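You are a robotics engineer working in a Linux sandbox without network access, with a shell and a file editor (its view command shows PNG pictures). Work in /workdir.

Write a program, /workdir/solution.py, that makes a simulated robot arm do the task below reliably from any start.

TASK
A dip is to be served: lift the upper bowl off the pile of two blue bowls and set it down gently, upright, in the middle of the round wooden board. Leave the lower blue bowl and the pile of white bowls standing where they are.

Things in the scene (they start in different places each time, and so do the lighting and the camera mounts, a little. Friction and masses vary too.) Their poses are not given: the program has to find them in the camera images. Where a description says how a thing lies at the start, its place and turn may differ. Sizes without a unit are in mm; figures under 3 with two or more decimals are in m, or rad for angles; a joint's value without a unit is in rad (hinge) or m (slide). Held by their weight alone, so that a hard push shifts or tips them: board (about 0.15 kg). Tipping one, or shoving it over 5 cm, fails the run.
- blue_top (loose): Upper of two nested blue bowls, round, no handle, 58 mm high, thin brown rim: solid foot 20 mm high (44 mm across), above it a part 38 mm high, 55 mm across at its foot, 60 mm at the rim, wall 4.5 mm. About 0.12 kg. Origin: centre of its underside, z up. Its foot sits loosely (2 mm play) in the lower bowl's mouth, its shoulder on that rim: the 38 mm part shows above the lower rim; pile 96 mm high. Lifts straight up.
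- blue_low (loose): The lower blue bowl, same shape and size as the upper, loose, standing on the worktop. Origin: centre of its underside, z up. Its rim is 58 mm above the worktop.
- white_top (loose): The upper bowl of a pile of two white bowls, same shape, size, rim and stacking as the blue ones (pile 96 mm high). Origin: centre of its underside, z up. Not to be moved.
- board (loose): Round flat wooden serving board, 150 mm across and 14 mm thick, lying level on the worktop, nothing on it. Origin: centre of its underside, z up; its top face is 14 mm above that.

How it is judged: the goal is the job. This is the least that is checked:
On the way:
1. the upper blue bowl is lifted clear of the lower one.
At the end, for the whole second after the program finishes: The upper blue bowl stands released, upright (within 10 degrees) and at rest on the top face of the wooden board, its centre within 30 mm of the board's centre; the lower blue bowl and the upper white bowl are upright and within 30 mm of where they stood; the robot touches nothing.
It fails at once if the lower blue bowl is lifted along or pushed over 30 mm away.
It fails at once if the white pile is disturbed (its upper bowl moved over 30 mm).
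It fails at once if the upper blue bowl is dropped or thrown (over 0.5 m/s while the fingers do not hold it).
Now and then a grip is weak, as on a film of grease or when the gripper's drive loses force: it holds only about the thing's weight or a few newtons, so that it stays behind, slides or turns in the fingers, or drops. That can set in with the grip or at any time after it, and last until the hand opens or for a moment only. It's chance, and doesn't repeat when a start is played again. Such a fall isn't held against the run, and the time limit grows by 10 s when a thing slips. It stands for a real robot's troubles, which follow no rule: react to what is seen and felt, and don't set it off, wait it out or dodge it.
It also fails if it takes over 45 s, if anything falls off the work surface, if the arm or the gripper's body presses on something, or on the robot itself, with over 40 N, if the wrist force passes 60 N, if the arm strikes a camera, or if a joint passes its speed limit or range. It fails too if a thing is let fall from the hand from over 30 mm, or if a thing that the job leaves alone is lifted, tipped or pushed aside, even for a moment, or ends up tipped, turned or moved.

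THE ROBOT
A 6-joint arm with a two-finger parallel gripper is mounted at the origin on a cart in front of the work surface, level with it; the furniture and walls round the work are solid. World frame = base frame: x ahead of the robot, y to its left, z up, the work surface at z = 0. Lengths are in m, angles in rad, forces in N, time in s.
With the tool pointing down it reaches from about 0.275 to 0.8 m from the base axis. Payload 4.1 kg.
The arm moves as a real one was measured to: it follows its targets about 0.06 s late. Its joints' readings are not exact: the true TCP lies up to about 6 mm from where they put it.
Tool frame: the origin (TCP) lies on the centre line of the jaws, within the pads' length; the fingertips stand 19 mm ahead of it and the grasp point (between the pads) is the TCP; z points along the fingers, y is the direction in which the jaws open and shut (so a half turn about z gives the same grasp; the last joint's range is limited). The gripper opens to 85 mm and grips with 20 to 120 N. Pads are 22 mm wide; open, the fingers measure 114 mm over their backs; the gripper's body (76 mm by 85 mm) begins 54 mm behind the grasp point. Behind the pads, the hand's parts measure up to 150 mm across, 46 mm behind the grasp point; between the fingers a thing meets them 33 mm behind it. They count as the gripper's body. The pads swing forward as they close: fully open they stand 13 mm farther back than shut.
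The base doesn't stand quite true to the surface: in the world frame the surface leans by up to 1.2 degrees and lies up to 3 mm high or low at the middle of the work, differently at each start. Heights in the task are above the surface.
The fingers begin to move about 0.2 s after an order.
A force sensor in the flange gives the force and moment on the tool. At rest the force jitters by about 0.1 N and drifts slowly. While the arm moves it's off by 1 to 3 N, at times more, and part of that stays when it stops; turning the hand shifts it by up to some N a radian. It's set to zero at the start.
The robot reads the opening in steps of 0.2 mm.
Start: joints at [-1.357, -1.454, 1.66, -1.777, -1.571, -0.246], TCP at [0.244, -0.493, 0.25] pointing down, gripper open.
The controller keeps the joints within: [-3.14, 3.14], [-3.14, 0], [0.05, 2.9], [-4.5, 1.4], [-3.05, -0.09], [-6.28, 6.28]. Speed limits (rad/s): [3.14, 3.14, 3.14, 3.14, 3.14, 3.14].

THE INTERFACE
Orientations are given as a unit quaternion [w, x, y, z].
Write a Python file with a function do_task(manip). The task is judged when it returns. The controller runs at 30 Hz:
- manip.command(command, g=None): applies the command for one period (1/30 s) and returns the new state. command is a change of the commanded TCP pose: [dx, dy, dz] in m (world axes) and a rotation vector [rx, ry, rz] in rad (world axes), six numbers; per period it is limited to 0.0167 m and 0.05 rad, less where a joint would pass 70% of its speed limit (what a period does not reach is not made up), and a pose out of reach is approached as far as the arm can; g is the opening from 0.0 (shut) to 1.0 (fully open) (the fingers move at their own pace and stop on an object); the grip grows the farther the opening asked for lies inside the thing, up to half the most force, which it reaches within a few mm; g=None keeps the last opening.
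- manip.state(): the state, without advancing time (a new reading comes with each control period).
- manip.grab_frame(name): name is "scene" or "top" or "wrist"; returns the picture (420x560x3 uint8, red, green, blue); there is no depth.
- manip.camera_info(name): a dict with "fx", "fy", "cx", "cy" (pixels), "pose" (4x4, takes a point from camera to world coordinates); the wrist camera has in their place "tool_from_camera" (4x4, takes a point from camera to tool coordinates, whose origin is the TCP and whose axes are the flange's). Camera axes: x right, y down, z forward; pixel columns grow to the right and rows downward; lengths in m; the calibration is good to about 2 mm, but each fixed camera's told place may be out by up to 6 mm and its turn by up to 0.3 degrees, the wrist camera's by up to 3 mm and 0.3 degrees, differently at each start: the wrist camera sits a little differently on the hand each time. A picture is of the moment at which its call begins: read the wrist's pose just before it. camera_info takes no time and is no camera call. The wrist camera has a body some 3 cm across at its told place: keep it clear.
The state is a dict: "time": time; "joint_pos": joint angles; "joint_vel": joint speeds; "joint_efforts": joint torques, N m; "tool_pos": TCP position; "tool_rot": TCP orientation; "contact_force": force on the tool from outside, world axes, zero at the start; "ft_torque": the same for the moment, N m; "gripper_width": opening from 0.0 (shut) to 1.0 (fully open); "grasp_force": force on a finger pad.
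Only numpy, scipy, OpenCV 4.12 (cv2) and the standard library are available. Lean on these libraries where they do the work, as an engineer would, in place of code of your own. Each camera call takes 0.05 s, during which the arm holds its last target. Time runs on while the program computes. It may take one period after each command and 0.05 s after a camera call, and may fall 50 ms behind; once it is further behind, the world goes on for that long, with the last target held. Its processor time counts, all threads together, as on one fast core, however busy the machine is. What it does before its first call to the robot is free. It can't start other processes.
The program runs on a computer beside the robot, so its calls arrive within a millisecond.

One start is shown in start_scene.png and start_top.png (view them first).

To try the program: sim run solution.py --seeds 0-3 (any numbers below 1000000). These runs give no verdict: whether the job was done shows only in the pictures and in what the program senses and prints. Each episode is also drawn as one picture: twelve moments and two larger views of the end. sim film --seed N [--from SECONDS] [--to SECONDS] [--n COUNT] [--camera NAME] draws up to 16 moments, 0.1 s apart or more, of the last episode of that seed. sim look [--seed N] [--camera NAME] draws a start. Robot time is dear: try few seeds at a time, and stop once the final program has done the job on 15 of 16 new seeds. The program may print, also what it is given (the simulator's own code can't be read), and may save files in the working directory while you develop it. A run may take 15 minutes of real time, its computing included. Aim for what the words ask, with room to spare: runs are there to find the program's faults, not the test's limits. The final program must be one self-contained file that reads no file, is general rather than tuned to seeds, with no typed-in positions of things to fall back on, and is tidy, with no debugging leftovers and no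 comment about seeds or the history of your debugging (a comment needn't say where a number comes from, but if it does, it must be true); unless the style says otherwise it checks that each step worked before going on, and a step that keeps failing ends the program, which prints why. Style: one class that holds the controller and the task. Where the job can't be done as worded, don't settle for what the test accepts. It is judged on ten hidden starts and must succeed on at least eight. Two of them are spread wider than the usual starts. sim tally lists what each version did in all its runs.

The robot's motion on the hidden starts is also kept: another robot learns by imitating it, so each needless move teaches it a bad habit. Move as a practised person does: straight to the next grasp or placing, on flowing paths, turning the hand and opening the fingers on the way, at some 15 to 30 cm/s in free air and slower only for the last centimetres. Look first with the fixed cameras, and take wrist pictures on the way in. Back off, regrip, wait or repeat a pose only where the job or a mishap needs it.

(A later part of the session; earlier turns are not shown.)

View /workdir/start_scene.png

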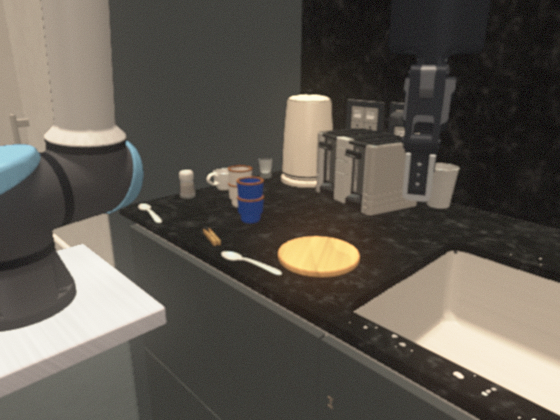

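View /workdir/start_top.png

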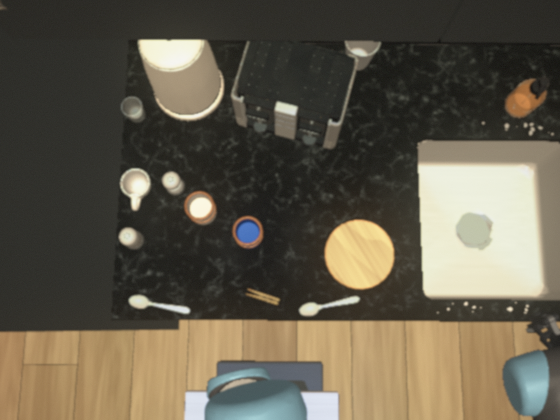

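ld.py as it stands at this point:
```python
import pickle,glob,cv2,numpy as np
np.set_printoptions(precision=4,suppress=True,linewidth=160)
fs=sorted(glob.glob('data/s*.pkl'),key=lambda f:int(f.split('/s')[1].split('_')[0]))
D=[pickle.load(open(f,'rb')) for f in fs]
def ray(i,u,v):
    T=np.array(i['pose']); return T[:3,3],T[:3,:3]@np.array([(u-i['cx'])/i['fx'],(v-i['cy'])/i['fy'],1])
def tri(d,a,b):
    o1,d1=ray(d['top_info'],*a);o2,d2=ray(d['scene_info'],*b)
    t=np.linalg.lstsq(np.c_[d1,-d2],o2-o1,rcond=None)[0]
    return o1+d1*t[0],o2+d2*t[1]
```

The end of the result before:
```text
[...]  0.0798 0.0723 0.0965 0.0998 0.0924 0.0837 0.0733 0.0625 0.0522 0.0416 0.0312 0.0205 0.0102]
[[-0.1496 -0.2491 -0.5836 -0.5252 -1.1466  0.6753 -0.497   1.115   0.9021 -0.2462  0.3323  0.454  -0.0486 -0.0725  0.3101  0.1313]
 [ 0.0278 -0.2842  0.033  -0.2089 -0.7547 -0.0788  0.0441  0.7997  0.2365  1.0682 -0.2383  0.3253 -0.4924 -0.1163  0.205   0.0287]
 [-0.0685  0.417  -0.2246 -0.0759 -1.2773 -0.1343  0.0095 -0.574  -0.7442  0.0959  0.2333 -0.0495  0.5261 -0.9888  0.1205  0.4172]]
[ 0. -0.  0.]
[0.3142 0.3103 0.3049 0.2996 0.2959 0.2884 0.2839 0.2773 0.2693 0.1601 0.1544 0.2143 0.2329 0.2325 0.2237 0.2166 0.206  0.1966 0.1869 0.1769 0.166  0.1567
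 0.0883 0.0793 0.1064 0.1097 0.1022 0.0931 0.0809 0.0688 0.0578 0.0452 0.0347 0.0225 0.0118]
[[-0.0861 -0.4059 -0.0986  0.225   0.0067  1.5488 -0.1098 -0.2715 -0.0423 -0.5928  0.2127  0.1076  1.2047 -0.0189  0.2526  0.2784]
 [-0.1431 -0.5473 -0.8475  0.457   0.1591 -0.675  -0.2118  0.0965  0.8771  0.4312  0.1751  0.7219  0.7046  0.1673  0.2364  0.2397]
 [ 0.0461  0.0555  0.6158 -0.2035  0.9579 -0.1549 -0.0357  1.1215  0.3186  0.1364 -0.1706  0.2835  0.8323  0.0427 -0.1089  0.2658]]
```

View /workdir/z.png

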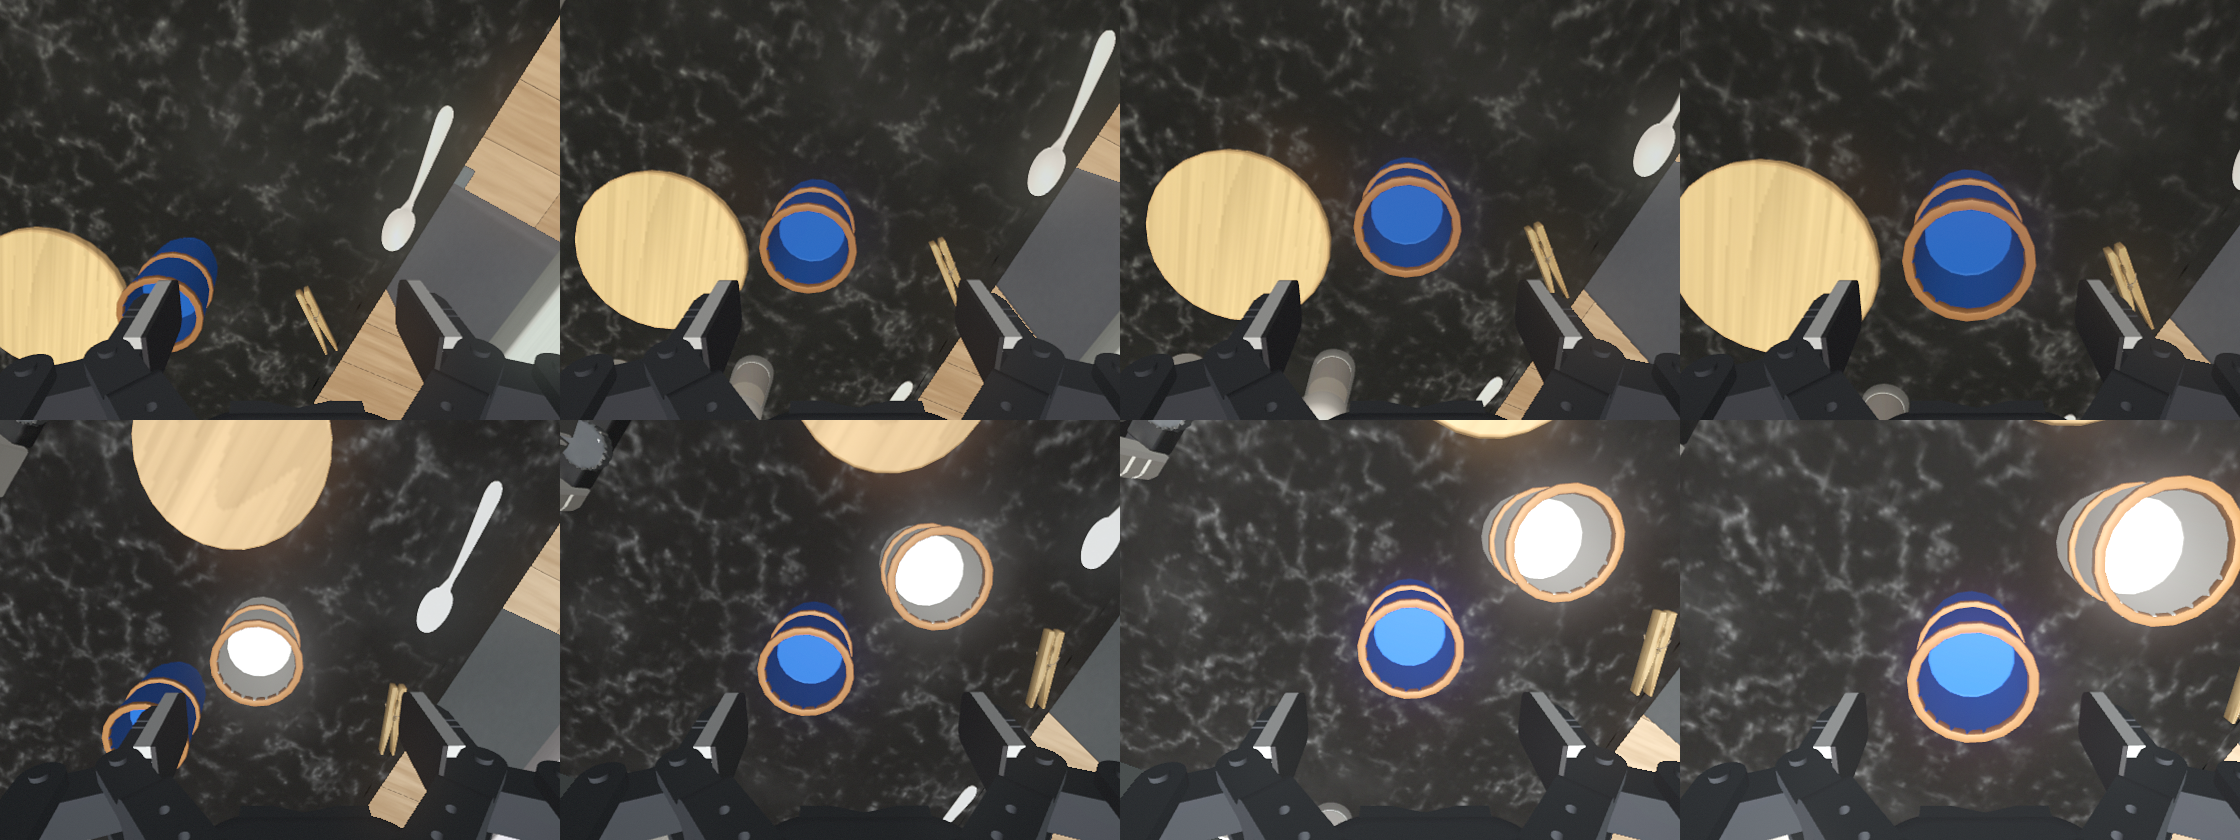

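```bash
cd /workdir; cat > t2.py <<'E'
from ld import *
from scipy.spatial.transform import Rotation as Rot
from scipy.optimize import least_squares
Z=[]
for k in (0,1):
    d=pickle.load(open(f'w/p{k}.pkl','rb')); i=d['wi']; print('top',d['b'])
    for s,im in d['pics'][1:]:
        T=np.eye(4);T[:3,:3]=Rot.from_quat(s['tool_rot'],scalar_first=True).as_matrix();T[:3,3]=s['tool_pos'];T=T@i['tool_from_camera']
        f=im.astype(int); m=((f[...,2]-f[...,0]>25)&(f[...,2]>1.3*f[...,0])).astype(np.uint8)
        c=max(cv2.findContours(m,cv2.RETR_EXTERNAL,cv2.CHAIN_APPROX_NONE)[0],key=cv2.contourArea)[:,0].astype(float)
        c+=0.5*(c-c.mean(0))/np.linalg.norm(c-c.mean(0),axis=1)[:,None]
        r=np.c_[(c[:,0]-i['cx'])/i['fx'],(c[:,1]-i['cy'])/i['fy'],np.ones(len(c))]@T[:3,:3].T
        for R,t in((.0255,.002),(.025,.003),(.0245,.003)):
            def res(p):
                return np.maximum(*[np.linalg.norm(T[:2,3]+r[:,:2]*((p[2]-h-T[2,3])/r[:,2:])-p[:2],axis=1) for h in (0,t)])-R
            o=least_squares(res,np.r_[d['b'][:2],.096],loss='soft_l1',f_scale=3e-4); print(o.x*1000,'%.2f'%(o.fun.std()*1000),end=' ')
        print(s['tool_pos'][2])
    Z.append(cv2.resize(im[160:340,200:380,::-1],None,fx=5,fy=5,interpolation=cv2.INTER_NEAREST))
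cv2.imwrite('z.png',np.hstack(Z))
E
python3 t2.py
```

View /workdir/z.png

```text
top [0.4748 0.0339 0.07  ]
[477.2981  32.9231  92.6172] 0.31 [477.9918  30.4695  98.7759] 0.32 [478.5304  28.5553 103.0728] 0.32 0.18380563377073628
[477.4346  31.992   93.1157] 0.29 [478.3971  30.367   98.664 ] 0.30 [479.1791  29.0382 102.6263] 0.29 0.1678002882078456
[477.7202  31.8802  94.1092] 0.35 [478.7366  30.156   98.8248] 0.35 [479.5144  28.8256 101.9295] 0.34 0.12501475401296144
top [0.5247 0.077  0.07  ]
[524.7996  76.6213  92.0077] 0.48 [525.4927  74.0856  98.1681] 0.48 [526.0265  72.113  102.479 ] 0.48 0.18378953752786517
[524.9462  75.7434  92.3057] 0.37 [525.973   74.0944  97.8756] 0.38 [526.8034  72.7527 101.8545] 0.38 0.16775798078730575
[525.275   75.6577  93.3202] 0.48 [526.3536  73.9189  98.0371] 0.49 [527.1789  72.5753 101.1586] 0.48 0.1249925353503582
```

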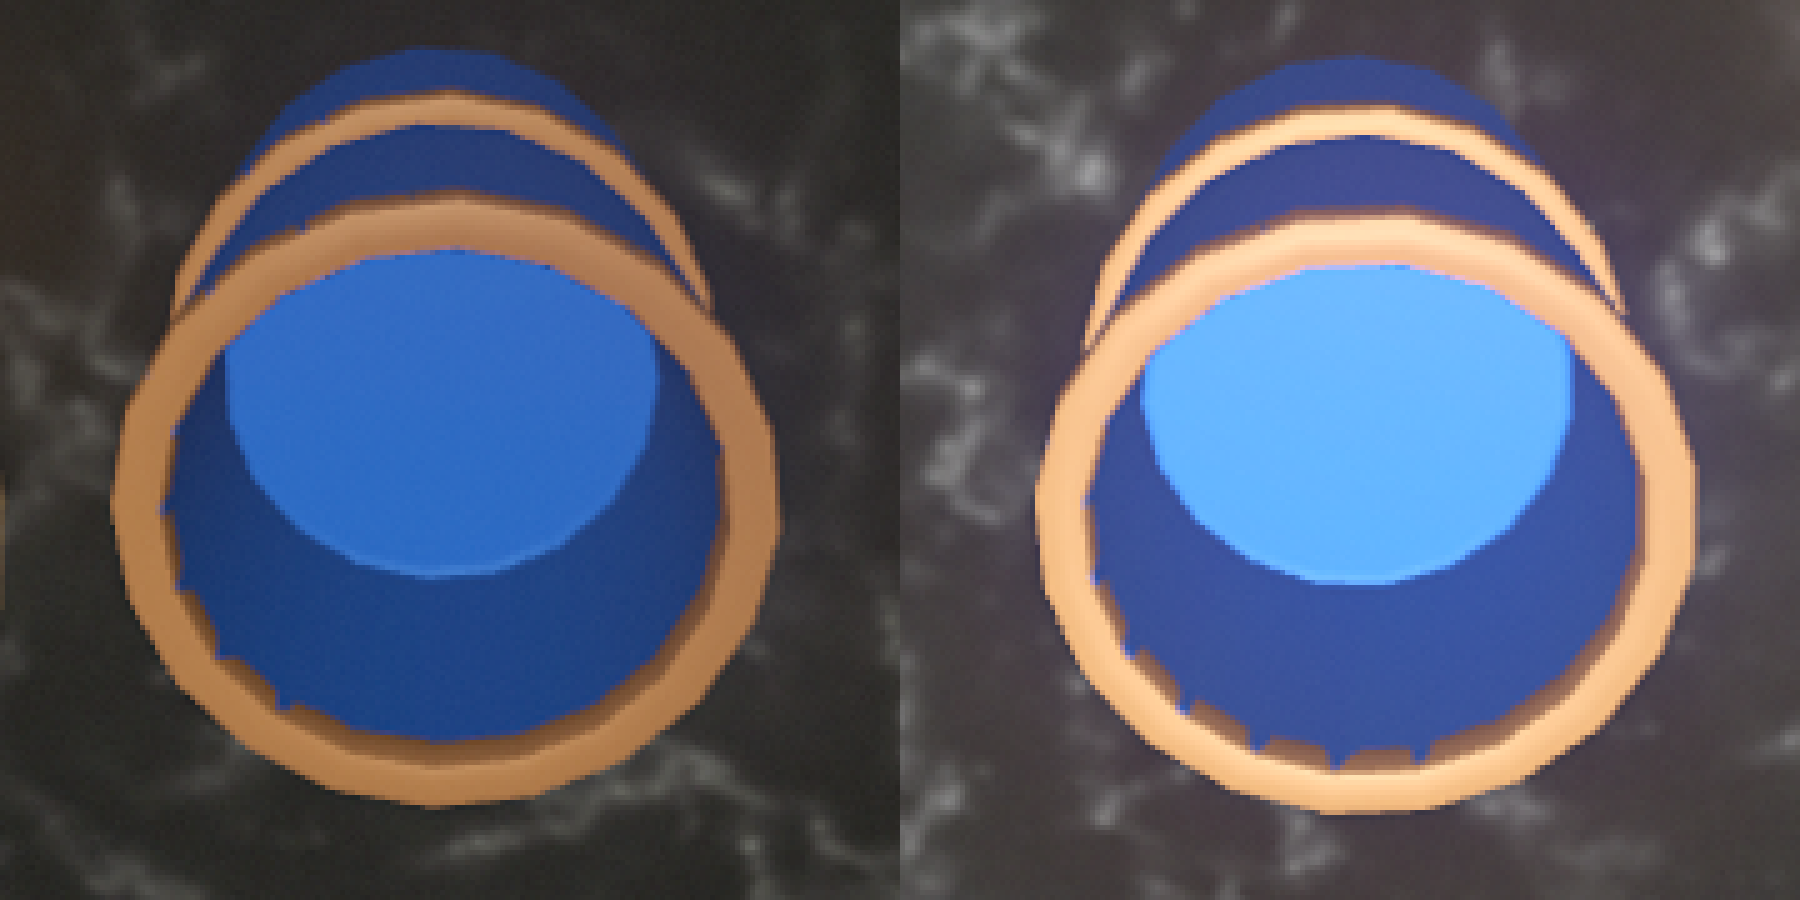

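```bash
cd /workdir; cat > t3.py <<'E'
from ld import *
R=[]
for d in D:
    i=d['top_info'];T=i['pose'];K=np.array([[i['fx'],0,i['cx']],[0,i['fy'],i['cy']],[0,0,1]])
    P=K@np.linalg.inv(T)[:3]; C=.003
    H=P@np.array([[0,C,.2],[C,0,-.45],[0,0,0],[0,0,1]])
    im=cv2.warpPerspective(d['top'],H,(300,240),flags=cv2.INTER_LINEAR|cv2.WARP_INVERSE_MAP)
    g=cv2.medianBlur(im.max(2),7); lv=np.median(g[50:140,70:230])
    hsv=cv2.cvtColor(im,cv2.COLOR_RGB2HSV)
    m=(g>lv*1.5).astype(np.uint8); m=cv2.morphologyEx(m,cv2.MORPH_OPEN,np.ones((5,5),np.uint8))
    m2=cv2.morphologyEx(m,cv2.MORPH_OPEN,cv2.getStructuringElement(2,(35,35)))
    print(lv,np.median(g[185:215,130:160]),np.percentile(g[50:140,70:230],70))
    o=im.copy(); o[m>0,1]=160; o[m2>0,0]=255; R.append(o[::-1,::-1,::-1])
cv2.imwrite('z.png',cv2.resize(np.vstack([np.hstack(R[4*k:4*k+4]) for k in range(4)]),None,fx=1.4,fy=1.4))
E
python3 t3.py
```

View /workdir/z.png

```text
35.0 48.0 40.0
44.0 54.0 51.0
39.0 49.0 46.0
38.0 51.0 43.0
34.0 46.0 39.0
34.0 46.0 40.0
36.0 46.0 42.0
49.0 49.0 55.0
34.0 46.0 40.0
35.0 47.0 42.0
48.0 49.0 55.0
38.0 51.0 44.0
35.0 47.0 41.0
44.0 49.0 50.0
38.0 52.0 43.0
46.0 49.0 55.0
```

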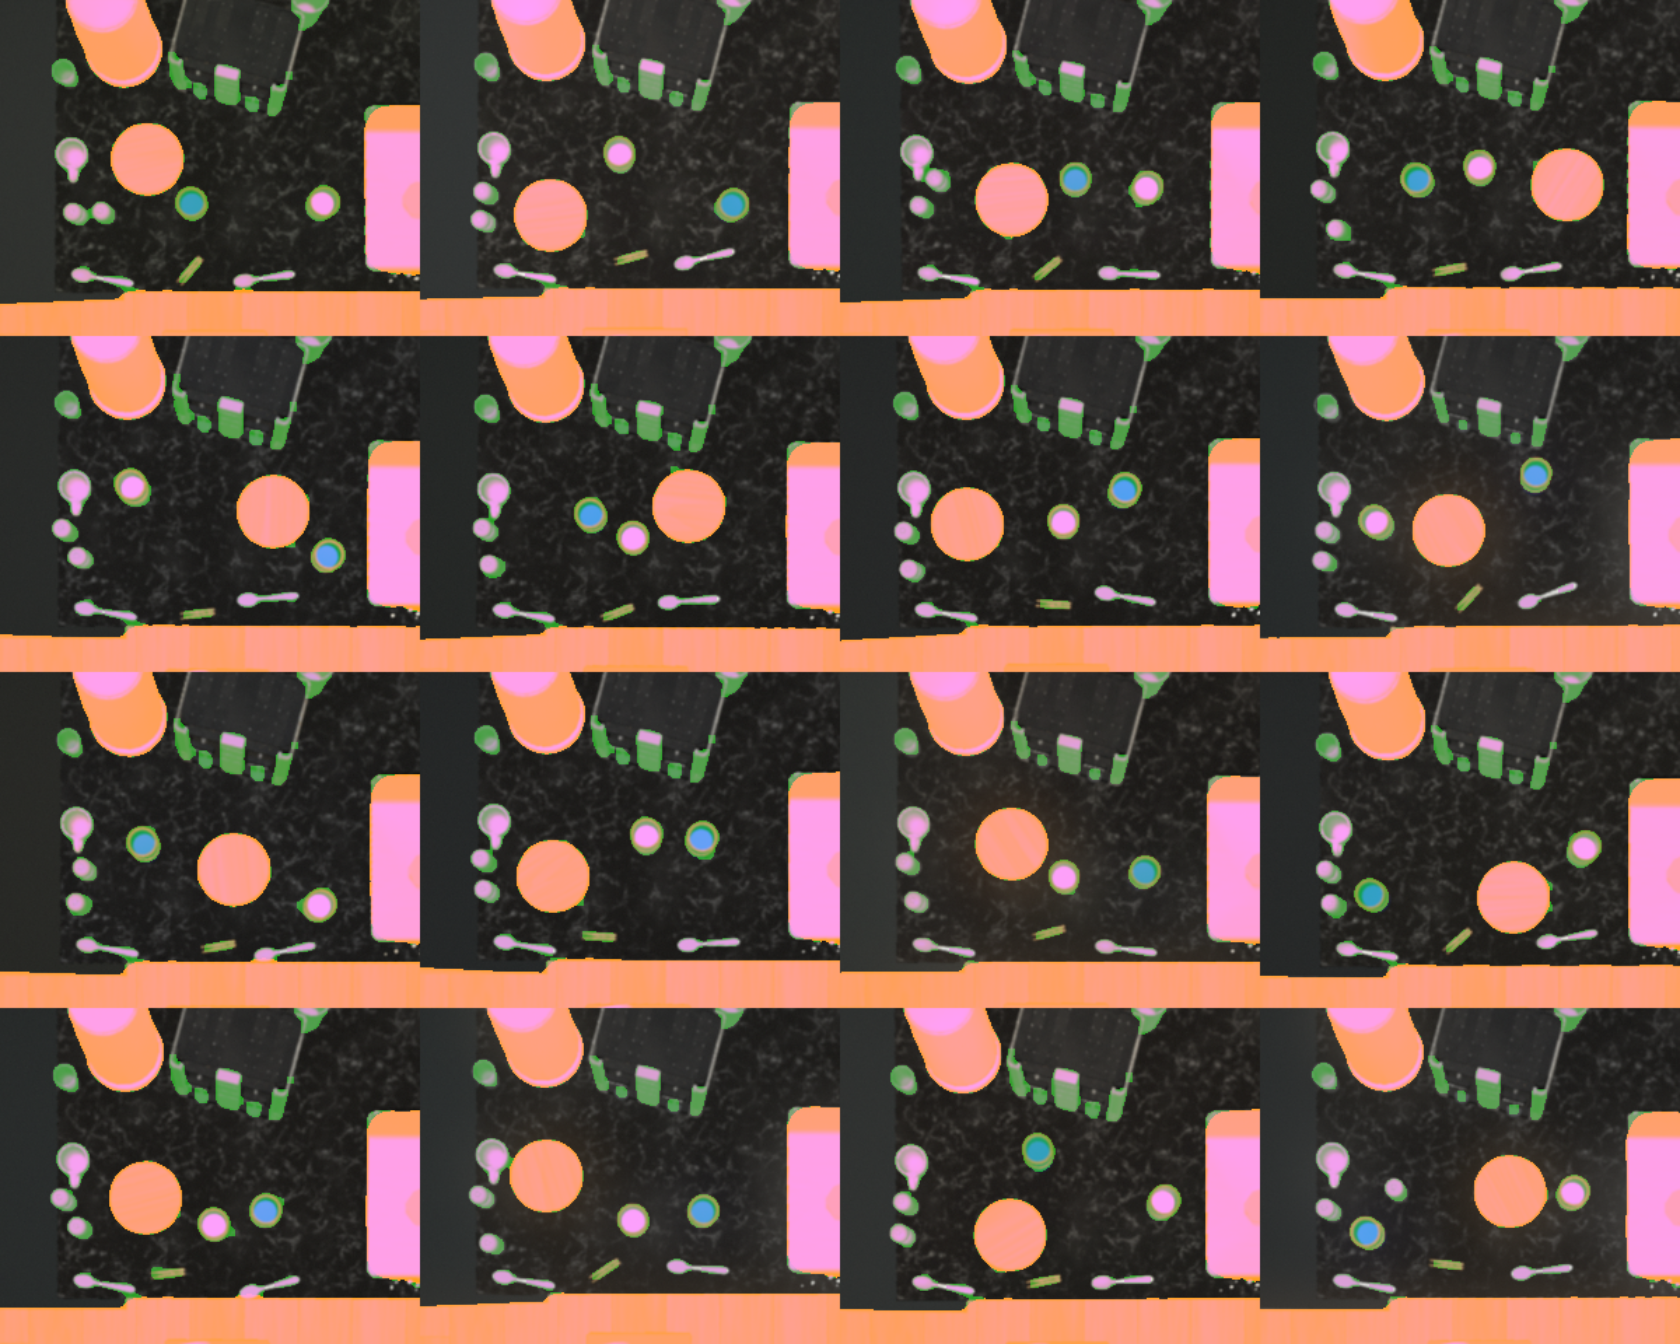

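```bash
cd /workdir; cat > solution.py <<'E'
"""Lift the upper blue bowl off its pile and set it down in the middle of the board."""
import cv2
import numpy as np
from scipy.optimize import least_squares
from scipy.spatial.transform import Rotation

cv2.setNumThreads(1)

RATE = 30
UP = np.array([0.0, 0.0, 1.0])

# The things, in m.
BOWL_HEIGHT = 0.058
PILE_HEIGHT = 0.096
MOUTH_RADIUS = 0.025        # the blue opening inside the brown rim
RIM_DEPTH = 0.003
BOARD_RADIUS = 0.075
BOARD_HEIGHT = 0.014

# The hand, in m.
FULL_OPENING = 0.085
GRIP_OPENING = 0.048        # far enough inside the bowl for the full grip
RELEASE_OPENING = 0.080
GRIP_DEPTH = 0.012          # TCP below the rim
FACETS = np.array([[0.0085, -0.047, -0.031],    # bright facets at the roots of the open pads
                   [0.0085, 0.047, -0.031]])

# Motion, in m, s, rad and N.
TRAVEL_SPEED = 0.27
VERTICAL_SPEED = 0.15
CREEP_SPEED = 0.02
TURN_SPEED = 1.3
RAMP = 0.6
HOVER = 0.05                # TCP above the rim when the sideways travel ends
TOUCH_FORCE = 3.5

# The plan view of the worktop: its corner, cell size and number of cells along x and y.
MAP_ORIGIN = np.array([0.15, -0.5])
MAP_CELL = 0.003
MAP_SIZE = (240, 330)

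ATTEMPTS = 4


class BowlServer:
    """The controller and the task.

    Moves are smooth strokes added to a plan of per-period steps. Strokes may overlap,
    which rounds the corners and lets a camera's correction blend in on the way.
    """

    def __init__(self, manip):
        self.manip = manip
        self.state = manip.state()
        self.goal = np.array(self.state["tool_pos"])    # where the plan ends
        self.goal_rot = self.tool_rot()
        self.plan = np.zeros((0, 6))
        self.opening = FULL_OPENING
        self.mount_error = np.zeros(3)
        self.board = None           # centre of the board's top face
        self.clutter = None         # distance to anything on the worktop
        self.tall = None            # distance to what may be taller than a pile

    # ---------------------------------------------------------------- motion

    def tool_rot(self):
        return Rotation.from_quat(self.state["tool_rot"], scalar_first=True)

    def width(self):
        return self.state["gripper_width"] * FULL_OPENING

    def holding(self):
        return self.width() > GRIP_OPENING + 0.004

    def add_stroke(self, change, periods, ramp, delay):
        """Add a smooth stroke to the plan; return the period in which it starts to slow."""
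        periods = max(1, int(np.ceil(periods)))
        shares = np.convolve(np.ones(periods), np.hanning(round(ramp * RATE) + 2)[1:-1])
        end = delay + len(shares)
        self.plan = np.pad(self.plan, ((0, max(0, end - len(self.plan))), (0, 0)))
        self.plan[delay:end] += np.outer(shares / shares.sum(), change)
        return delay + periods

    def shift(self, change, speed, ramp=RAMP, delay=0):
        self.goal = self.goal + change
        periods = np.linalg.norm(change) / speed * RATE
        return self.add_stroke(np.r_[change, 0, 0, 0], periods, ramp, max(0, delay))

    def shift_over(self, point, speed, **timing):
        return self.shift(np.r_[point[:2] - self.goal[:2], 0], speed, **timing)

    def shift_height(self, z, speed=VERTICAL_SPEED, **timing):
        return self.shift(UP * (z - self.goal[2]), speed, **timing)

    def turn_to(self, rot, periods, delay=0):
        change = (rot * self.goal_rot.inv()).as_rotvec()
        self.goal_rot = rot
        periods = max(periods, np.linalg.norm(change) / TURN_SPEED * RATE)
        return self.add_stroke(np.r_[0, 0, 0, change], periods, RAMP, delay)

    def cancel(self):
        """Drop the rest of the plan."""
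        rest = self.plan.sum(axis=0)
        self.goal = self.goal - rest[:3]
        self.goal_rot = Rotation.from_rotvec(-rest[3:]) * self.goal_rot
        self.plan = self.plan[:0]

    def brake(self):
        """Replace the plan by a quick, smooth stop."""
        steps = np.outer([0.8, 0.6, 0.4, 0.2], self.plan[:1].sum(axis=0))
        self.cancel()
        self.plan = steps
        self.goal = self.goal + steps[:, :3].sum(axis=0)
        self.goal_rot = Rotation.from_rotvec(steps[:, 3:].sum(axis=0)) * self.goal_rot

    def run(self, periods=None, until=None):
        """Follow the plan, by default to its end; return whether `until` came true."""
        for _ in range(len(self.plan) if periods is None else periods):
            step, self.plan = self.plan[:1].sum(axis=0), self.plan[1:]
            self.state = self.manip.command(step, self.opening / FULL_OPENING)
            if until is not None and until():
                return True
        return False

    # ---------------------------------------------------------------- cameras

    def picture(self, name):
        """Return a picture, its camera matrix and the camera's pose in the world."""
        info = self.manip.camera_info(name)
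        matrix = np.array([[info["fx"], 0, info["cx"]], [0, info["fy"], info["cy"]], [0, 0, 1]])
        if name != "wrist":
            return self.manip.grab_frame(name), matrix, np.array(info["pose"])
        self.state = self.manip.state()
        tool = np.eye(4)
        tool[:3, :3], tool[:3, 3] = self.tool_rot().as_matrix(), self.state["tool_pos"]
        image = self.manip.grab_frame(name)
        mount = np.array(info["tool_from_camera"])
        if self.state["gripper_width"] > 0.995:
            self.measure_mount((image, matrix, mount))
        mount[:3, 3] -= self.mount_error
        return image, matrix, tool @ mount

    @staticmethod
    def rays(view, pixels):
        _, matrix, pose = view
        return np.c_[pixels, np.ones(len(pixels))] @ np.linalg.inv(matrix).T @ pose[:3, :3].T

    @staticmethod
    def project(view, points):
        _, matrix, pose = view
        pixels = (np.atleast_2d(points) - pose[:3, 3]) @ pose[:3, :3] @ matrix.T
        return pixels[:, :2] / pixels[:, 2:]

    @staticmethod
    def on_plane(view, rays, point, normal=UP):
        eye = view[2][:3, 3]
        return eye + rays * ((point - eye) @ normal / (rays @ normal))[:, None]

    @staticmethod
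    def blue_mask(image):
        red, green, blue = cv2.split(image.astype(np.int16))
        return ((blue - red > 25) & (blue > 1.3 * red) & (blue - green > 15)).astype(np.uint8)

    @staticmethod
    def brown_mask(image):
        """Wood and the bowls' rims."""
        red, _, blue = cv2.split(image.astype(np.int16))
        return ((red - blue > 35) & (red > 1.25 * blue)).astype(np.uint8)

    @staticmethod
    def outlines(mask, least_area):
        contours, _ = cv2.findContours(mask, cv2.RETR_LIST, cv2.CHAIN_APPROX_NONE)
        return [c[:, 0].astype(float) for c in contours
                if cv2.contourArea(c, oriented=True) < -least_area]

    def measure_mount(self, view):
        """Find how far the wrist camera is from its told place, from the open pads' facets."""
        grey, pixels = view[0].min(axis=2), []
        for corner in self.project(view, FACETS).astype(int) - 22:
            window = grey[corner[1]:corner[1] + 44, corner[0]:corner[0] + 44]
            bright = (window > 0.8 * np.percentile(window, 98.5)).astype(np.uint8)
            _, _, stats, centres = cv2.connectedComponentsWithStats(bright)
            blobs = [k for k in range(1, len(stats)) if 80 < stats[k, cv2.CC_STAT_AREA] < 200]
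            if len(blobs) != 1:
                return
            pixels.append(centres[blobs[0]] + corner)
        rays = self.rays(view, np.array(pixels))
        rays /= rays[:, 2:]
        depth = (FACETS[1, 1] - FACETS[0, 1]) / (rays[1, 1] - rays[0, 1])
        error = view[2][:3, 3] + depth * rays.mean(axis=0) - FACETS.mean(axis=0)
        if np.linalg.norm(error) < 0.006:
            self.mount_error = error

    def fit_circle(self, view, outline, guess, radius, depth, hollow, tilts=False):
        """Fit an outline with a disc, or a hole if `hollow`, of the given radius and depth.

        Return the centre of its upper face, its axis, and which outline points agree.
        """
        outward = outline - outline.mean(axis=0)
        rays = self.rays(view, outline + 0.5 * outward / np.linalg.norm(outward, axis=1)[:, None])

        def axis_of(x):
            return Rotation.from_rotvec(np.r_[x[3:], 0]).apply(UP) if tilts else UP

        def misses(x):
            axis = axis_of(x)
            radii = [np.linalg.norm(self.on_plane(view, rays, centre, axis) - centre, axis=1)
                     for centre in (x[:3], x[:3] - depth * axis)]
            return (np.max(radii, axis=0) if hollow else np.min(radii, axis=0)) - radius

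        x = np.r_[guess, 0, 0] if tilts else guess
        for scale in (0.003, 0.0005):
            fit = least_squares(misses, x, loss="cauchy", f_scale=scale, x_scale="jac", max_nfev=12)
            x = fit.x
        return x[:3], axis_of(x), np.abs(fit.fun) < 0.0012

    def see_mouth(self, view, near, reach, tilts=False):
        """The centre and axis of a blue bowl's rim within `reach` of `near`, or None."""
        beside_rim = cv2.dilate(self.brown_mask(view[0]), np.ones((7, 7), np.uint8))
        for outline in sorted(self.outlines(self.blue_mask(view[0]), 1200), key=len, reverse=True):
            columns, rows = outline.astype(int).T
            edge = outline[beside_rim[rows, columns] > 0][::3]
            if len(edge) < 30:
                continue
            guess = self.on_plane(view, self.rays(view, edge), near).mean(axis=0)
            if np.linalg.norm(guess - near) > reach + 0.02:
                continue
            centre, axis, agree = self.fit_circle(view, edge, guess, MOUTH_RADIUS, RIM_DEPTH, True, tilts)
            if agree.sum() * 3 > 0.65 * len(outline) and np.linalg.norm(centre - near) < reach:
                return centre, axis
        return None

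    def see_board(self, view):
        """Refine the board's place from the part of its edge that the wrist camera sees."""
        outlines = self.outlines(self.brown_mask(view[0]), 3000)
        if not outlines:
            return
        edge = np.vstack(outlines)[::5]
        offsets = self.on_plane(view, self.rays(view, edge), self.board) - self.board
        close = np.abs(np.linalg.norm(offsets, axis=1) - BOARD_RADIUS) < 0.016
        if close.sum() < 40:
            return
        centre, _, agree = self.fit_circle(view, edge[close], self.board, BOARD_RADIUS, BOARD_HEIGHT, False)
        sectors = np.unique(np.arctan2(*offsets[close][agree, :2].T) // (np.pi / 12))
        if len(sectors) >= 11 and np.linalg.norm(centre - self.board) < 0.025:
            self.board = centre

    def plan_view(self, view, z):
        """The picture as a map of the level `z`: rows run along y and columns along x."""
        image, matrix, pose = view
        cells = np.array([[MAP_CELL, 0, MAP_ORIGIN[0]], [0, MAP_CELL, MAP_ORIGIN[1]], [0, 0, z], [0, 0, 1]])
        return cv2.warpPerspective(image, matrix @ np.linalg.inv(pose)[:3] @ cells, MAP_SIZE,
                                   flags=cv2.INTER_LINEAR | cv2.WARP_INVERSE_MAP)

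    @staticmethod
    def disc(radius):
        size = 2 * round(radius / MAP_CELL) + 1
        return cv2.getStructuringElement(cv2.MORPH_ELLIPSE, (size, size))

    def survey(self):
        """Find the board, the clutter and the blue pile with the top camera; return the pile's rim."""
        view = self.picture("top")
        blue = self.outlines(self.blue_mask(self.plan_view(view, 0.75 * PILE_HEIGHT)), 60)
        blue = [o for o in blue if np.ptp(o, axis=0).max() * MAP_CELL < 0.08]
        level = self.plan_view(view, BOARD_HEIGHT)
        brown = self.brown_mask(level)
        boards = []
        for outline in self.outlines(cv2.morphologyEx(brown, cv2.MORPH_OPEN, self.disc(0.045)), 1000):
            centre, radius = cv2.minEnclosingCircle(outline.astype(np.float32))
            boards.append((abs(radius * MAP_CELL - BOARD_RADIUS), centre))
        if not blue or not boards or min(boards)[0] > 0.012:
            raise RuntimeError("the top camera does not show both the blue pile and the board")
        pile = MAP_ORIGIN + MAP_CELL * max(blue, key=len).mean(axis=0)
        self.board = np.r_[MAP_ORIGIN + MAP_CELL * np.array(min(boards)[1]), BOARD_HEIGHT]

        grey = cv2.medianBlur(level.max(axis=2), 7)
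        things = (grey > 1.6 * np.median(grey[(grey > 0) & (grey < 80)])).astype(np.uint8)
        for centre, radius in ((pile, 0.045), (self.board[:2], BOARD_RADIUS + 0.008)):
            cell = np.round((centre - MAP_ORIGIN) / MAP_CELL).astype(int).tolist()
            cv2.circle(things, cell, round(radius / MAP_CELL), 0, cv2.FILLED)
        things = cv2.morphologyEx(things, cv2.MORPH_OPEN, self.disc(0.006))
        low = cv2.dilate(cv2.morphologyEx(brown, cv2.MORPH_CLOSE, self.disc(0.035)), self.disc(0.012))
        self.clutter, self.tall = (cv2.distanceTransform(1 - mask, cv2.DIST_L2, 5) * MAP_CELL
                                   for mask in (things, things & (1 - low)))
        return np.r_[pile, PILE_HEIGHT]

    @staticmethod
    def room(distances, points):
        """The least distance that a map gives for the points."""
        cells = np.round((np.atleast_2d(points)[:, :2] - MAP_ORIGIN) / MAP_CELL).astype(int)
        cells = np.clip(cells, 0, np.array(MAP_SIZE) - 1)
        return distances[cells[:, 1], cells[:, 0]].min()

    # ---------------------------------------------------------------- the task

    def choose_turn(self, rim):
        """The least turn of the hand that keeps fingers and camera clear from bowl to board."""
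        path = np.linspace(rim, self.board, 12)
        heading = np.arctan2(*self.goal_rot.apply([1, 0, 0])[1::-1])

        def cost(turn):
            ahead = np.array([np.cos(heading + turn), np.sin(heading + turn), 0])
            side = np.cross(UP, ahead)
            gaps = [self.room(self.clutter, [rim + 0.047 * side, rim - 0.047 * side]) - 0.015,
                    self.room(self.tall, np.r_[path + 0.058 * side, path - 0.058 * side]) - 0.02,
                    self.room(self.tall, path + 0.081 * ahead) - 0.025]
            return abs(turn) + 10 * np.sum(np.maximum(0, 1 - np.array(gaps) / 0.03) ** 2)

        turn = min(np.radians(np.arange(-170, 171, 5)), key=cost)
        return Rotation.from_rotvec(turn * UP) * self.goal_rot

    def reach(self, rim):
        """Bring the open fingers round the bowl in one move; return its rim, or None if unseen."""
        self.opening = FULL_OPENING
        slowing = self.shift_over(rim, TRAVEL_SPEED)
        slowing = max(slowing, self.turn_to(self.choose_turn(rim), 0.8 * slowing))
        look = slowing + 8
        fall = self.goal[2] - rim[2] - HOVER
        periods = max(1, int(abs(fall) / VERTICAL_SPEED * RATE))
        look = self.shift_height(rim[2] + HOVER, delay=look - periods)
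        self.run(look)
        seen = self.see_mouth(self.picture("wrist"), rim, 0.03)
        if seen is None:
            self.run()
            seen = self.see_mouth(self.picture("wrist"), rim, 0.045)
        if seen is None:
            return None
        rim = seen[0]
        self.shift_over(rim, 0.1, ramp=0.3)
        self.shift_height(rim[2] - GRIP_DEPTH)
        self.run(len(self.plan) - 5)
        return rim

    def grip(self):
        self.opening = GRIP_OPENING
        self.run(45, until=lambda: self.state["grasp_force"] > 25 or not self.holding())
        return self.holding() and self.width() < 0.066

    def carry(self, rim):
        """Lift the bowl, take it across and start it down; return whether it is still held."""
        def lost():
            return not self.holding()

        crowded = self.room(self.clutter, np.linspace(rim, self.board, 30)) < 0.06
        ground = rim[2] - PILE_HEIGHT
        bottom = ground + (PILE_HEIGHT if crowded else BOWL_HEIGHT) + 0.03
        rising = self.shift_height(bottom + BOWL_HEIGHT - GRIP_DEPTH)
        slowing = self.shift_over(self.board, TRAVEL_SPEED, delay=rising + 3)
        self.shift_height(self.goal[2] - 0.03, delay=slowing)
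        if self.run(slowing + 6, until=lost):
            return False
        view = self.picture("wrist")
        tcp = np.array(self.state["tool_pos"])
        self.see_board(view)
        held = self.see_mouth(view, tcp + GRIP_DEPTH * UP, 0.035, tilts=True)
        foot = (GRIP_DEPTH - BOWL_HEIGHT) * UP if held is None else held[0] - BOWL_HEIGHT * held[1] - tcp
        self.shift_over(self.board - foot, 0.1, ramp=0.3)
        self.shift_height(self.board[2] - foot[2] + 0.007)
        return not self.run(len(self.plan) - 9, until=lost)

    def set_down(self):
        """Creep down until the board takes the bowl; return whether it did."""
        self.shift_height(self.goal[2] - 0.025, CREEP_SPEED, ramp=0.3)
        forces = [self.state["contact_force"][2]]

        def touched():
            forces.append(self.state["contact_force"][2])
            return forces[-1] - np.median(forces) > TOUCH_FORCE or not self.holding()

        stopped = self.run(until=touched)
        self.cancel()
        self.shift_height(self.state["tool_pos"][2], ramp=1 / RATE)
        return stopped

    def release(self):
        self.opening = RELEASE_OPENING
        if not self.run(45, until=lambda: self.width() > 0.068):
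            raise RuntimeError("the fingers do not open")
        self.shift_height(self.goal[2] + 0.07)
        self.run()

    def serve(self):
        rim = self.survey()
        rim = self.reach(rim)
        print("rim", rim)
        print("grip", self.grip())
        ok = self.carry(rim)
        print("carry", ok)
        if ok:
            print("down", self.set_down())
        else:
            self.brake()
        self.release()
        view = self.picture("wrist")
        self.see_board(view)
        print(self.see_mouth(view, self.board + BOWL_HEIGHT * UP, 0.05, tilts=True), self.board)


def do_task(manip):
    try:
        BowlServer(manip).serve()
    except RuntimeError as error:
        print("Stopped:", error)
E
cat > t4.py <<'E'
from ld import *
import solution as S,time
class M:
    def __init__(s,d): s.d=d
    def state(s): return s.d['state']
    def camera_info(s,n): return s.d[n+'_info']
    def grab_frame(s,n): return s.d[n]
R=[]
for d in D:
    b=S.BowlServer(M(d)); t=time.process_time(); rim=b.survey(); t1=time.process_time(); r=b.choose_turn(rim); t2=time.process_time(); v=b.picture('wrist')
    a=r.apply([1,0,0]); sd=r.apply([0,1,0])
    print(rim,b.board,'%.0f'%np.degrees(np.arctan2(a[1],a[0])),b.mount_error*1000,'%.3f %.3f'%(t1-t,t2-t1), b.room(b.clutter,np.linspace(rim,b.board,30)))
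    o=b.plan_view(b.picture('top'),0.014); o[b.clutter==0,1]=200; o[b.tall==0]=(255,0,0)
    c=lambda p:tuple(np.round((p[:2]-S.MAP_ORIGIN)/S.MAP_CELL).astype(int).tolist())
    for p in (rim,b.board):
        cv2.line(o,c(p-.057*sd),c(p+.057*sd),(255,255,255),2); cv2.circle(o,c(p+.081*a),6,(0,255,255),1)
    R.append(o.transpose(1,0,2)[::-1,::-1,::-1])
cv2.imwrite('z.png',cv2.resize(np.vstack([np.hstack(R[4*k:4*k+4]) for k in range(4)]),None,fx=1.4,fy=1.4))
E
python3 t4.py
```

View /workdir/z.png

```text
[0.474  0.0339 0.096 ] [0.5746 0.1309 0.014 ] -64 [-0.5972 -2.6224 -0.07  ] 0.035 0.016 0.10977209
[ 0.1545 -0.031   0.096 ] [0.4552 0.167  0.014 ] 1 [-1.0135  0.5143 -0.4995] 0.019 0.010 0.0
[ 0.5206 -0.0561  0.096 ] [0.4882 0.0786 0.014 ] -64 [ 0.6844 -0.3868 -0.7495] 0.017 0.010 0.116362795
[0.52   0.1022 0.096 ] [ 0.5194 -0.2086  0.014 ] -64 [-1.6902 -0.1077  0.6695] 0.018 0.010 0.0
[ 0.4385 -0.2455  0.096 ] [ 0.5391 -0.1366  0.014 ] -29 [2.2964 0.2728 2.0894] 0.017 0.010 0.09298138
[0.5236 0.0761 0.096 ] [ 0.551  -0.1264  0.014 ] -79 [ 0.9535 -0.4923  3.0149] 0.019 0.010 0.015000001
[ 0.1544 -0.0393  0.096 ] [0.5123 0.1734 0.014 ] -14 [ 0.4049 -1.3792 -0.1407] 0.017 0.010 0.0
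[ 0.1885 -0.493   0.096 ] [0.4995 0.043  0.014 ] 26 [ 0.5715  0.4417 -1.7522] 0.017 0.010 0.0
[0.5371 0.1328 0.096 ] [ 0.4929 -0.0521  0.014 ] -64 [-0.2032 -1.6315 -0.2263] 0.018 0.013 0.11386047
[ 0.5472 -0.1499  0.096 ] [0.4785 0.1615 0.014 ] -64 [ 0.3693  0.7183 -0.3384] 0.019 0.011 0.0
[ 0.4808 -0.1976  0.096 ] [0.5475 0.079  0.014 ] -64 [-1.5051 -2.42    2.0049] 0.020 0.012 0.006
[0.4316 0.1975 0.096 ] [ 0.4333 -0.094   0.014 ] -74 [-1.9973  0.3346  1.4253] 0.018 0.010 0.066
[ 0.4724 -0.1174  0.096 ] [0.5085 0.1345 0.014 ] -64 [ 1.5742 -0.6739 -1.3707] 0.017 0.010 0.0
[ 0.1884 -0.4941  0.096 ] [0.5554 0.175  0.014 ] -89 [ 0.365   0.9843 -0.9324] 0.018 0.010 0.0
[0.5956 0.0207 0.096 ] [0.4298 0.082  0.014 ] -64 [-0.7932  0.246  -0.108 ] 0.016 0.010 0.10306048
[0.428  0.2042 0.096 ] [ 0.5226 -0.087   0.014 ] -139 [ 1.0813 -3.2413 -1.3107] 0.016 0.010 0.05453489
```

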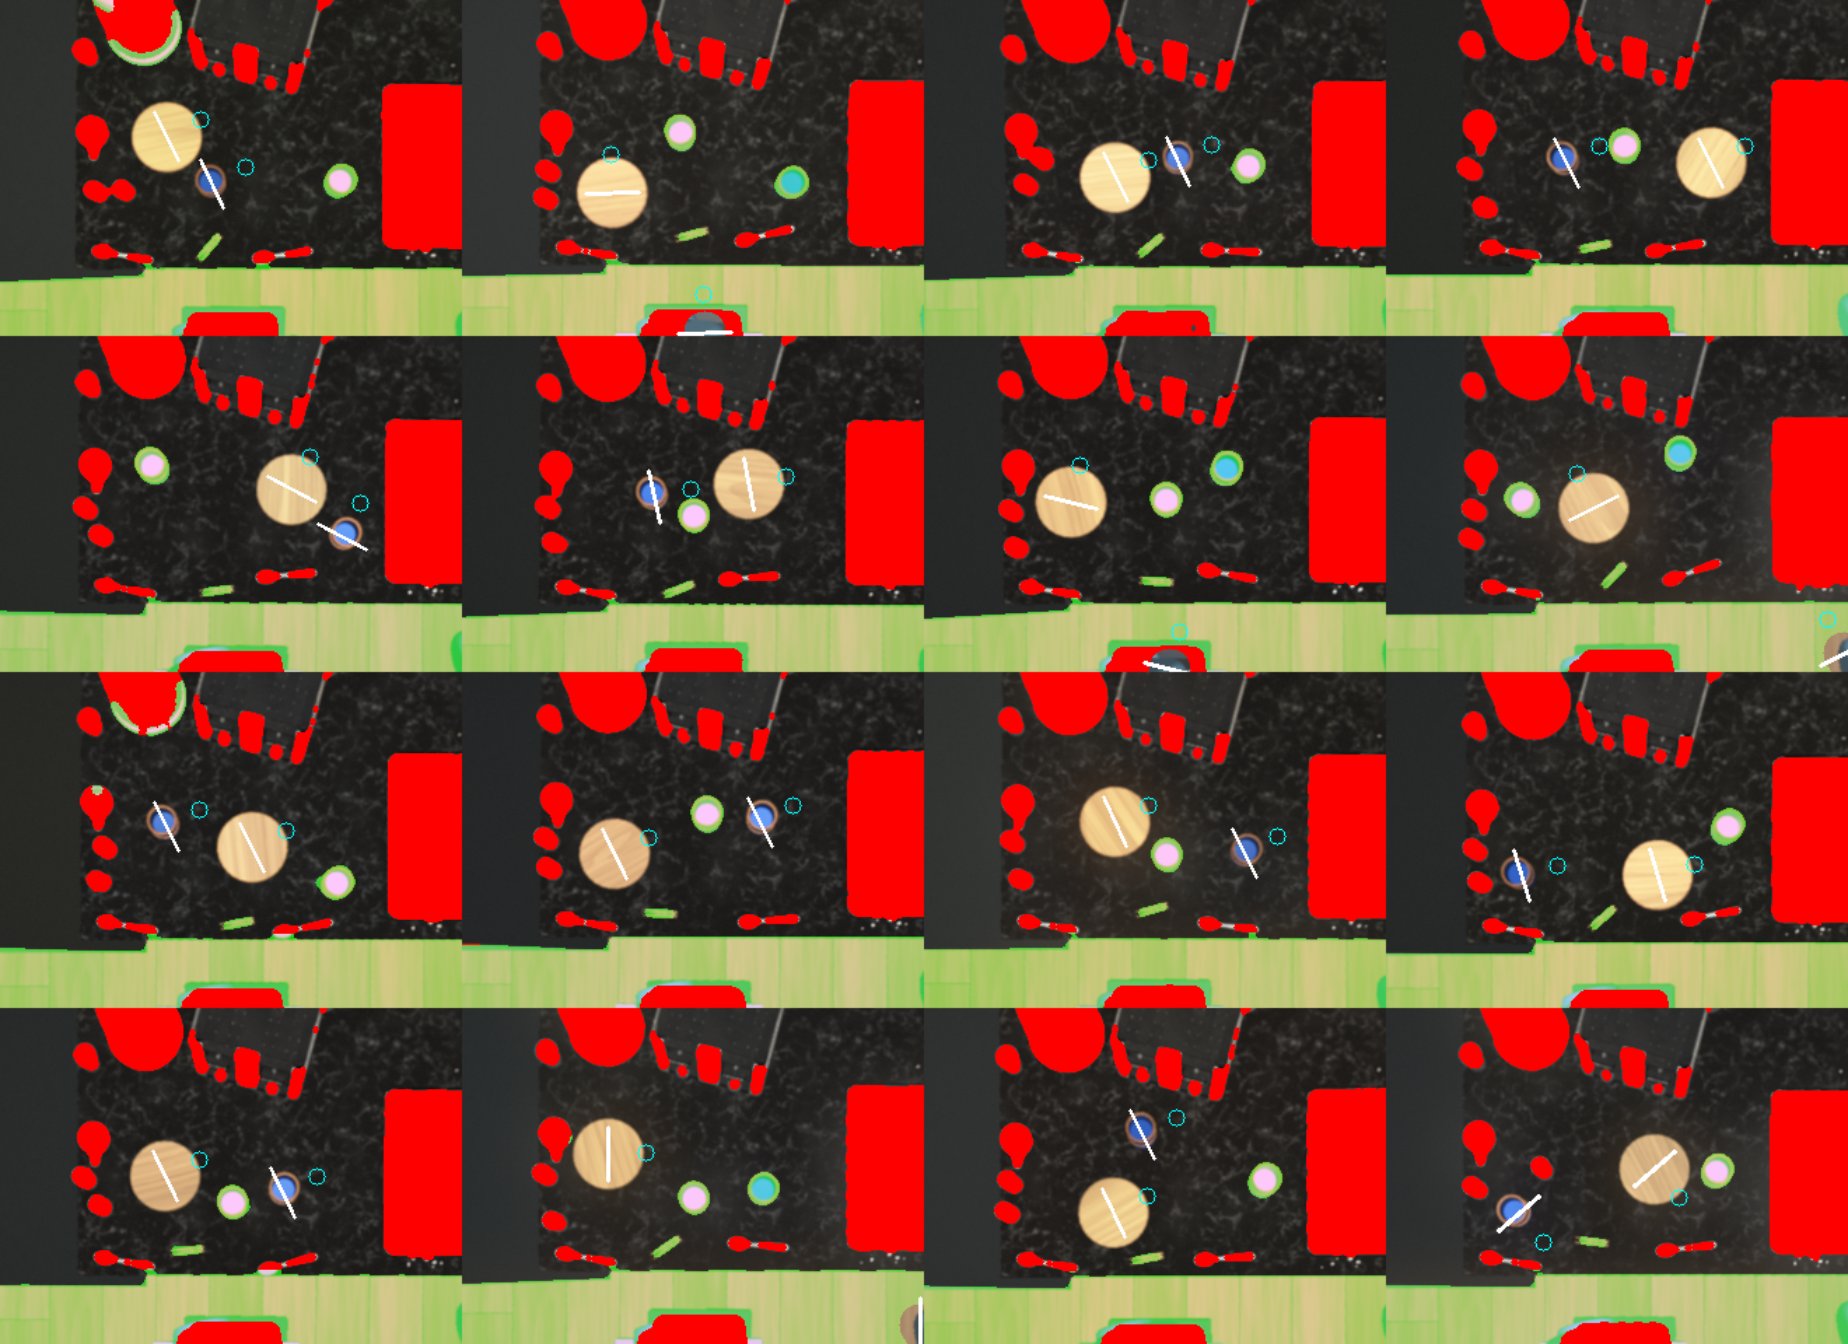

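```bash
cd /workdir; python3 - <<'E'
s=open('solution.py').read()
s=s.replace("(blue > 1.3 * red) & (blue - green > 15))","(blue > 1.3 * red) & (blue > 1.25 * green))")
s=s.replace("(red > 1.25 * blue)","(red > 1.35 * blue)")
s=s.replace("MAP_ORIGIN = np.array([0.15, -0.5])","MAP_ORIGIN = np.array([0.25, -0.45])").replace("(240, 330)","(200, 300)")
open('solution.py','w').write(s)
E
python3 t4.py; python3 - <<'E'
from ld import *
import solution as S
for d in D:
    class M:
        state=lambda s:d['state']; camera_info=lambda s,n:d[n+'_info']; grab_frame=lambda s,n:d[n]
    b=S.BowlServer(M()); rim=b.survey(); v=b.picture('top')
    u,w=b.project(v,b.board)[0].astype(int); p=d['top'][w-20:w+20,u-20:u+20].reshape(-1,3)*1.
    u,w=b.project(v,rim)[0].astype(int); q=d['top'][w-3:w+3,u-3:u+3].reshape(-1,3).mean(0)
    print(p.mean(0),(p[:,0]/p[:,2]).min(),q,q[2]/q[1])
for k in (0,1):
    im=pickle.load(open(f'w/p{k}.pkl','rb'))['pics'][-1][1]; print(im[240,290],im[290,290],im[205,290])
E
```

```text
[0.4742 0.0338 0.096 ] [0.5743 0.1308 0.014 ] -64 [-0.5972 -2.6224 -0.07  ] 0.025 0.015 0.1115907
[ 0.4709 -0.2136  0.096 ] [0.4555 0.1665 0.014 ] -39 [-1.0135  0.5143 -0.4995] 0.016 0.010 0.084
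[ 0.5208 -0.0561  0.096 ] [0.4881 0.0792 0.014 ] -64 [ 0.6844 -0.3868 -0.7495] 0.015 0.010 0.1157721
[0.5201 0.102  0.096 ] [ 0.5192 -0.2089  0.014 ] -64 [-1.6902 -0.1077  0.6695] 0.016 0.010 0.0
[ 0.4384 -0.2454  0.096 ] [ 0.5395 -0.1365  0.014 ] -24 [2.2964 0.2728 2.0894] 0.015 0.010 0.09
[0.5236 0.0765 0.096 ] [ 0.5512 -0.1262  0.014 ] -84 [ 0.9535 -0.4923  3.0149] 0.016 0.010 0.0131814
[ 0.5732 -0.1564  0.096 ] [0.5127 0.1728 0.014 ] -64 [ 0.4049 -1.3792 -0.1407] 0.017 0.010 0.0
[ 0.6056 -0.1394  0.096 ] [0.4995 0.0432 0.014 ] -144 [ 0.5715  0.4417 -1.7522] 0.017 0.011 0.069
[0.5374 0.1325 0.096 ] [ 0.4927 -0.0524  0.014 ] -64 [-0.2032 -1.6315 -0.2263] 0.018 0.012 0.11445117
[ 0.5473 -0.1498  0.096 ] [0.4787 0.1615 0.014 ] -64 [ 0.3693  0.7183 -0.3384] 0.017 0.010 0.003
[ 0.4803 -0.1973  0.096 ] [0.5472 0.0794 0.014 ] -64 [-1.5051 -2.42    2.0049] 0.017 0.010 0.0065907
[0.4313 0.1976 0.096 ] [ 0.4336 -0.0935  0.014 ] -69 [-1.9973  0.3346  1.4253] 0.015 0.010 0.062953494
[ 0.4723 -0.1169  0.096 ] [0.5085 0.1344 0.014 ] -64 [ 1.5742 -0.6739 -1.3707] 0.015 0.010 0.0
[ 0.4738 -0.1542  0.096 ] [0.5559 0.1745 0.014 ] -64 [ 0.365   0.9843 -0.9324] 0.015 0.010 0.0125907
[0.5954 0.021  0.096 ] [0.43   0.0825 0.014 ] -64 [-0.7932  0.246  -0.108 ] 0.015 0.012 0.104860485
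[0.4282 0.204  0.096 ] [ 0.5226 -0.0868  0.014 ] -144 [ 1.0813 -3.2413 -1.3107] 0.017 0.010 0.05453489
[239.6544 212.3725 138.9588] 1.651006711409396 [ 56.9722 103.     187.8889] 1.8241639697950378
[248.29   216.67   156.9781] 1.5 [ 64.3889 112.3056 209.3056] 1.863715063071976
[250.315  226.795  166.0288] 1.4055555555555554 [ 89.5556 134.5    224.1111] 1.6662536142090045
[248.1844 222.7688 158.8306] 1.4624277456647399 [ 65.6389 114.0833 210.6667] 1.8466033601168736
[231.4512 202.1138 148.5213] 1.455621301775148 [101.2222 158.8889 244.8889] 1.5412587412587413
[232.8731 195.8663 141.4837] 1.5471698113207548 [ 79.1944 135.5833 235.8889] 1.7398074165130095
[234.1544 194.94   136.4762] 1.6333333333333333 [ 85.5556 143.2778 242.3889] 1.6917409848778597
[233.8281 197.1262 144.2637] 1.5576923076923077 [ 94.0556 143.8889 236.5556] 1.644015444015444
[234.6331 198.9331 148.1919] 1.5 [ 83.9444 129.8333 213.9167] 1.6476251604621308
[228.2887 184.3844 133.8744] 1.6503496503496504 [101.0278 156.8611 246.0833] 1.5687975916415797
[237.7525 200.67   136.7944] 1.6168831168831168 [ 73.2778 115.3056 200.4167] 1.7381353890628763
[249.6381 222.775  160.275 ] 1.4709302325581395 [ 49.4722  96.9444 194.7222] 2.008595988538682
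[219.3069 177.7181 127.9606] 1.65 [103.5    157.0833 243.9722] 1.5531388152077807
[227.5863 189.3206 132.3356] 1.6573426573426573 [ 86.8611 135.3333 228.8056] 1.6906814449917895
[236.9231 204.4444 140.8031] 1.5974025974025974 [ 50.3611  94.6667 185.0278] 1.9545187793427228
[216.2231 180.0406 132.1238] 1.591549295774648 [ 84.     137.7222 237.6667] 1.72569584509883
[ 47 106 194] [ 31  67 132] [179 128  89]
[106 185 255] [ 57  83 158] [255 220 178]
```

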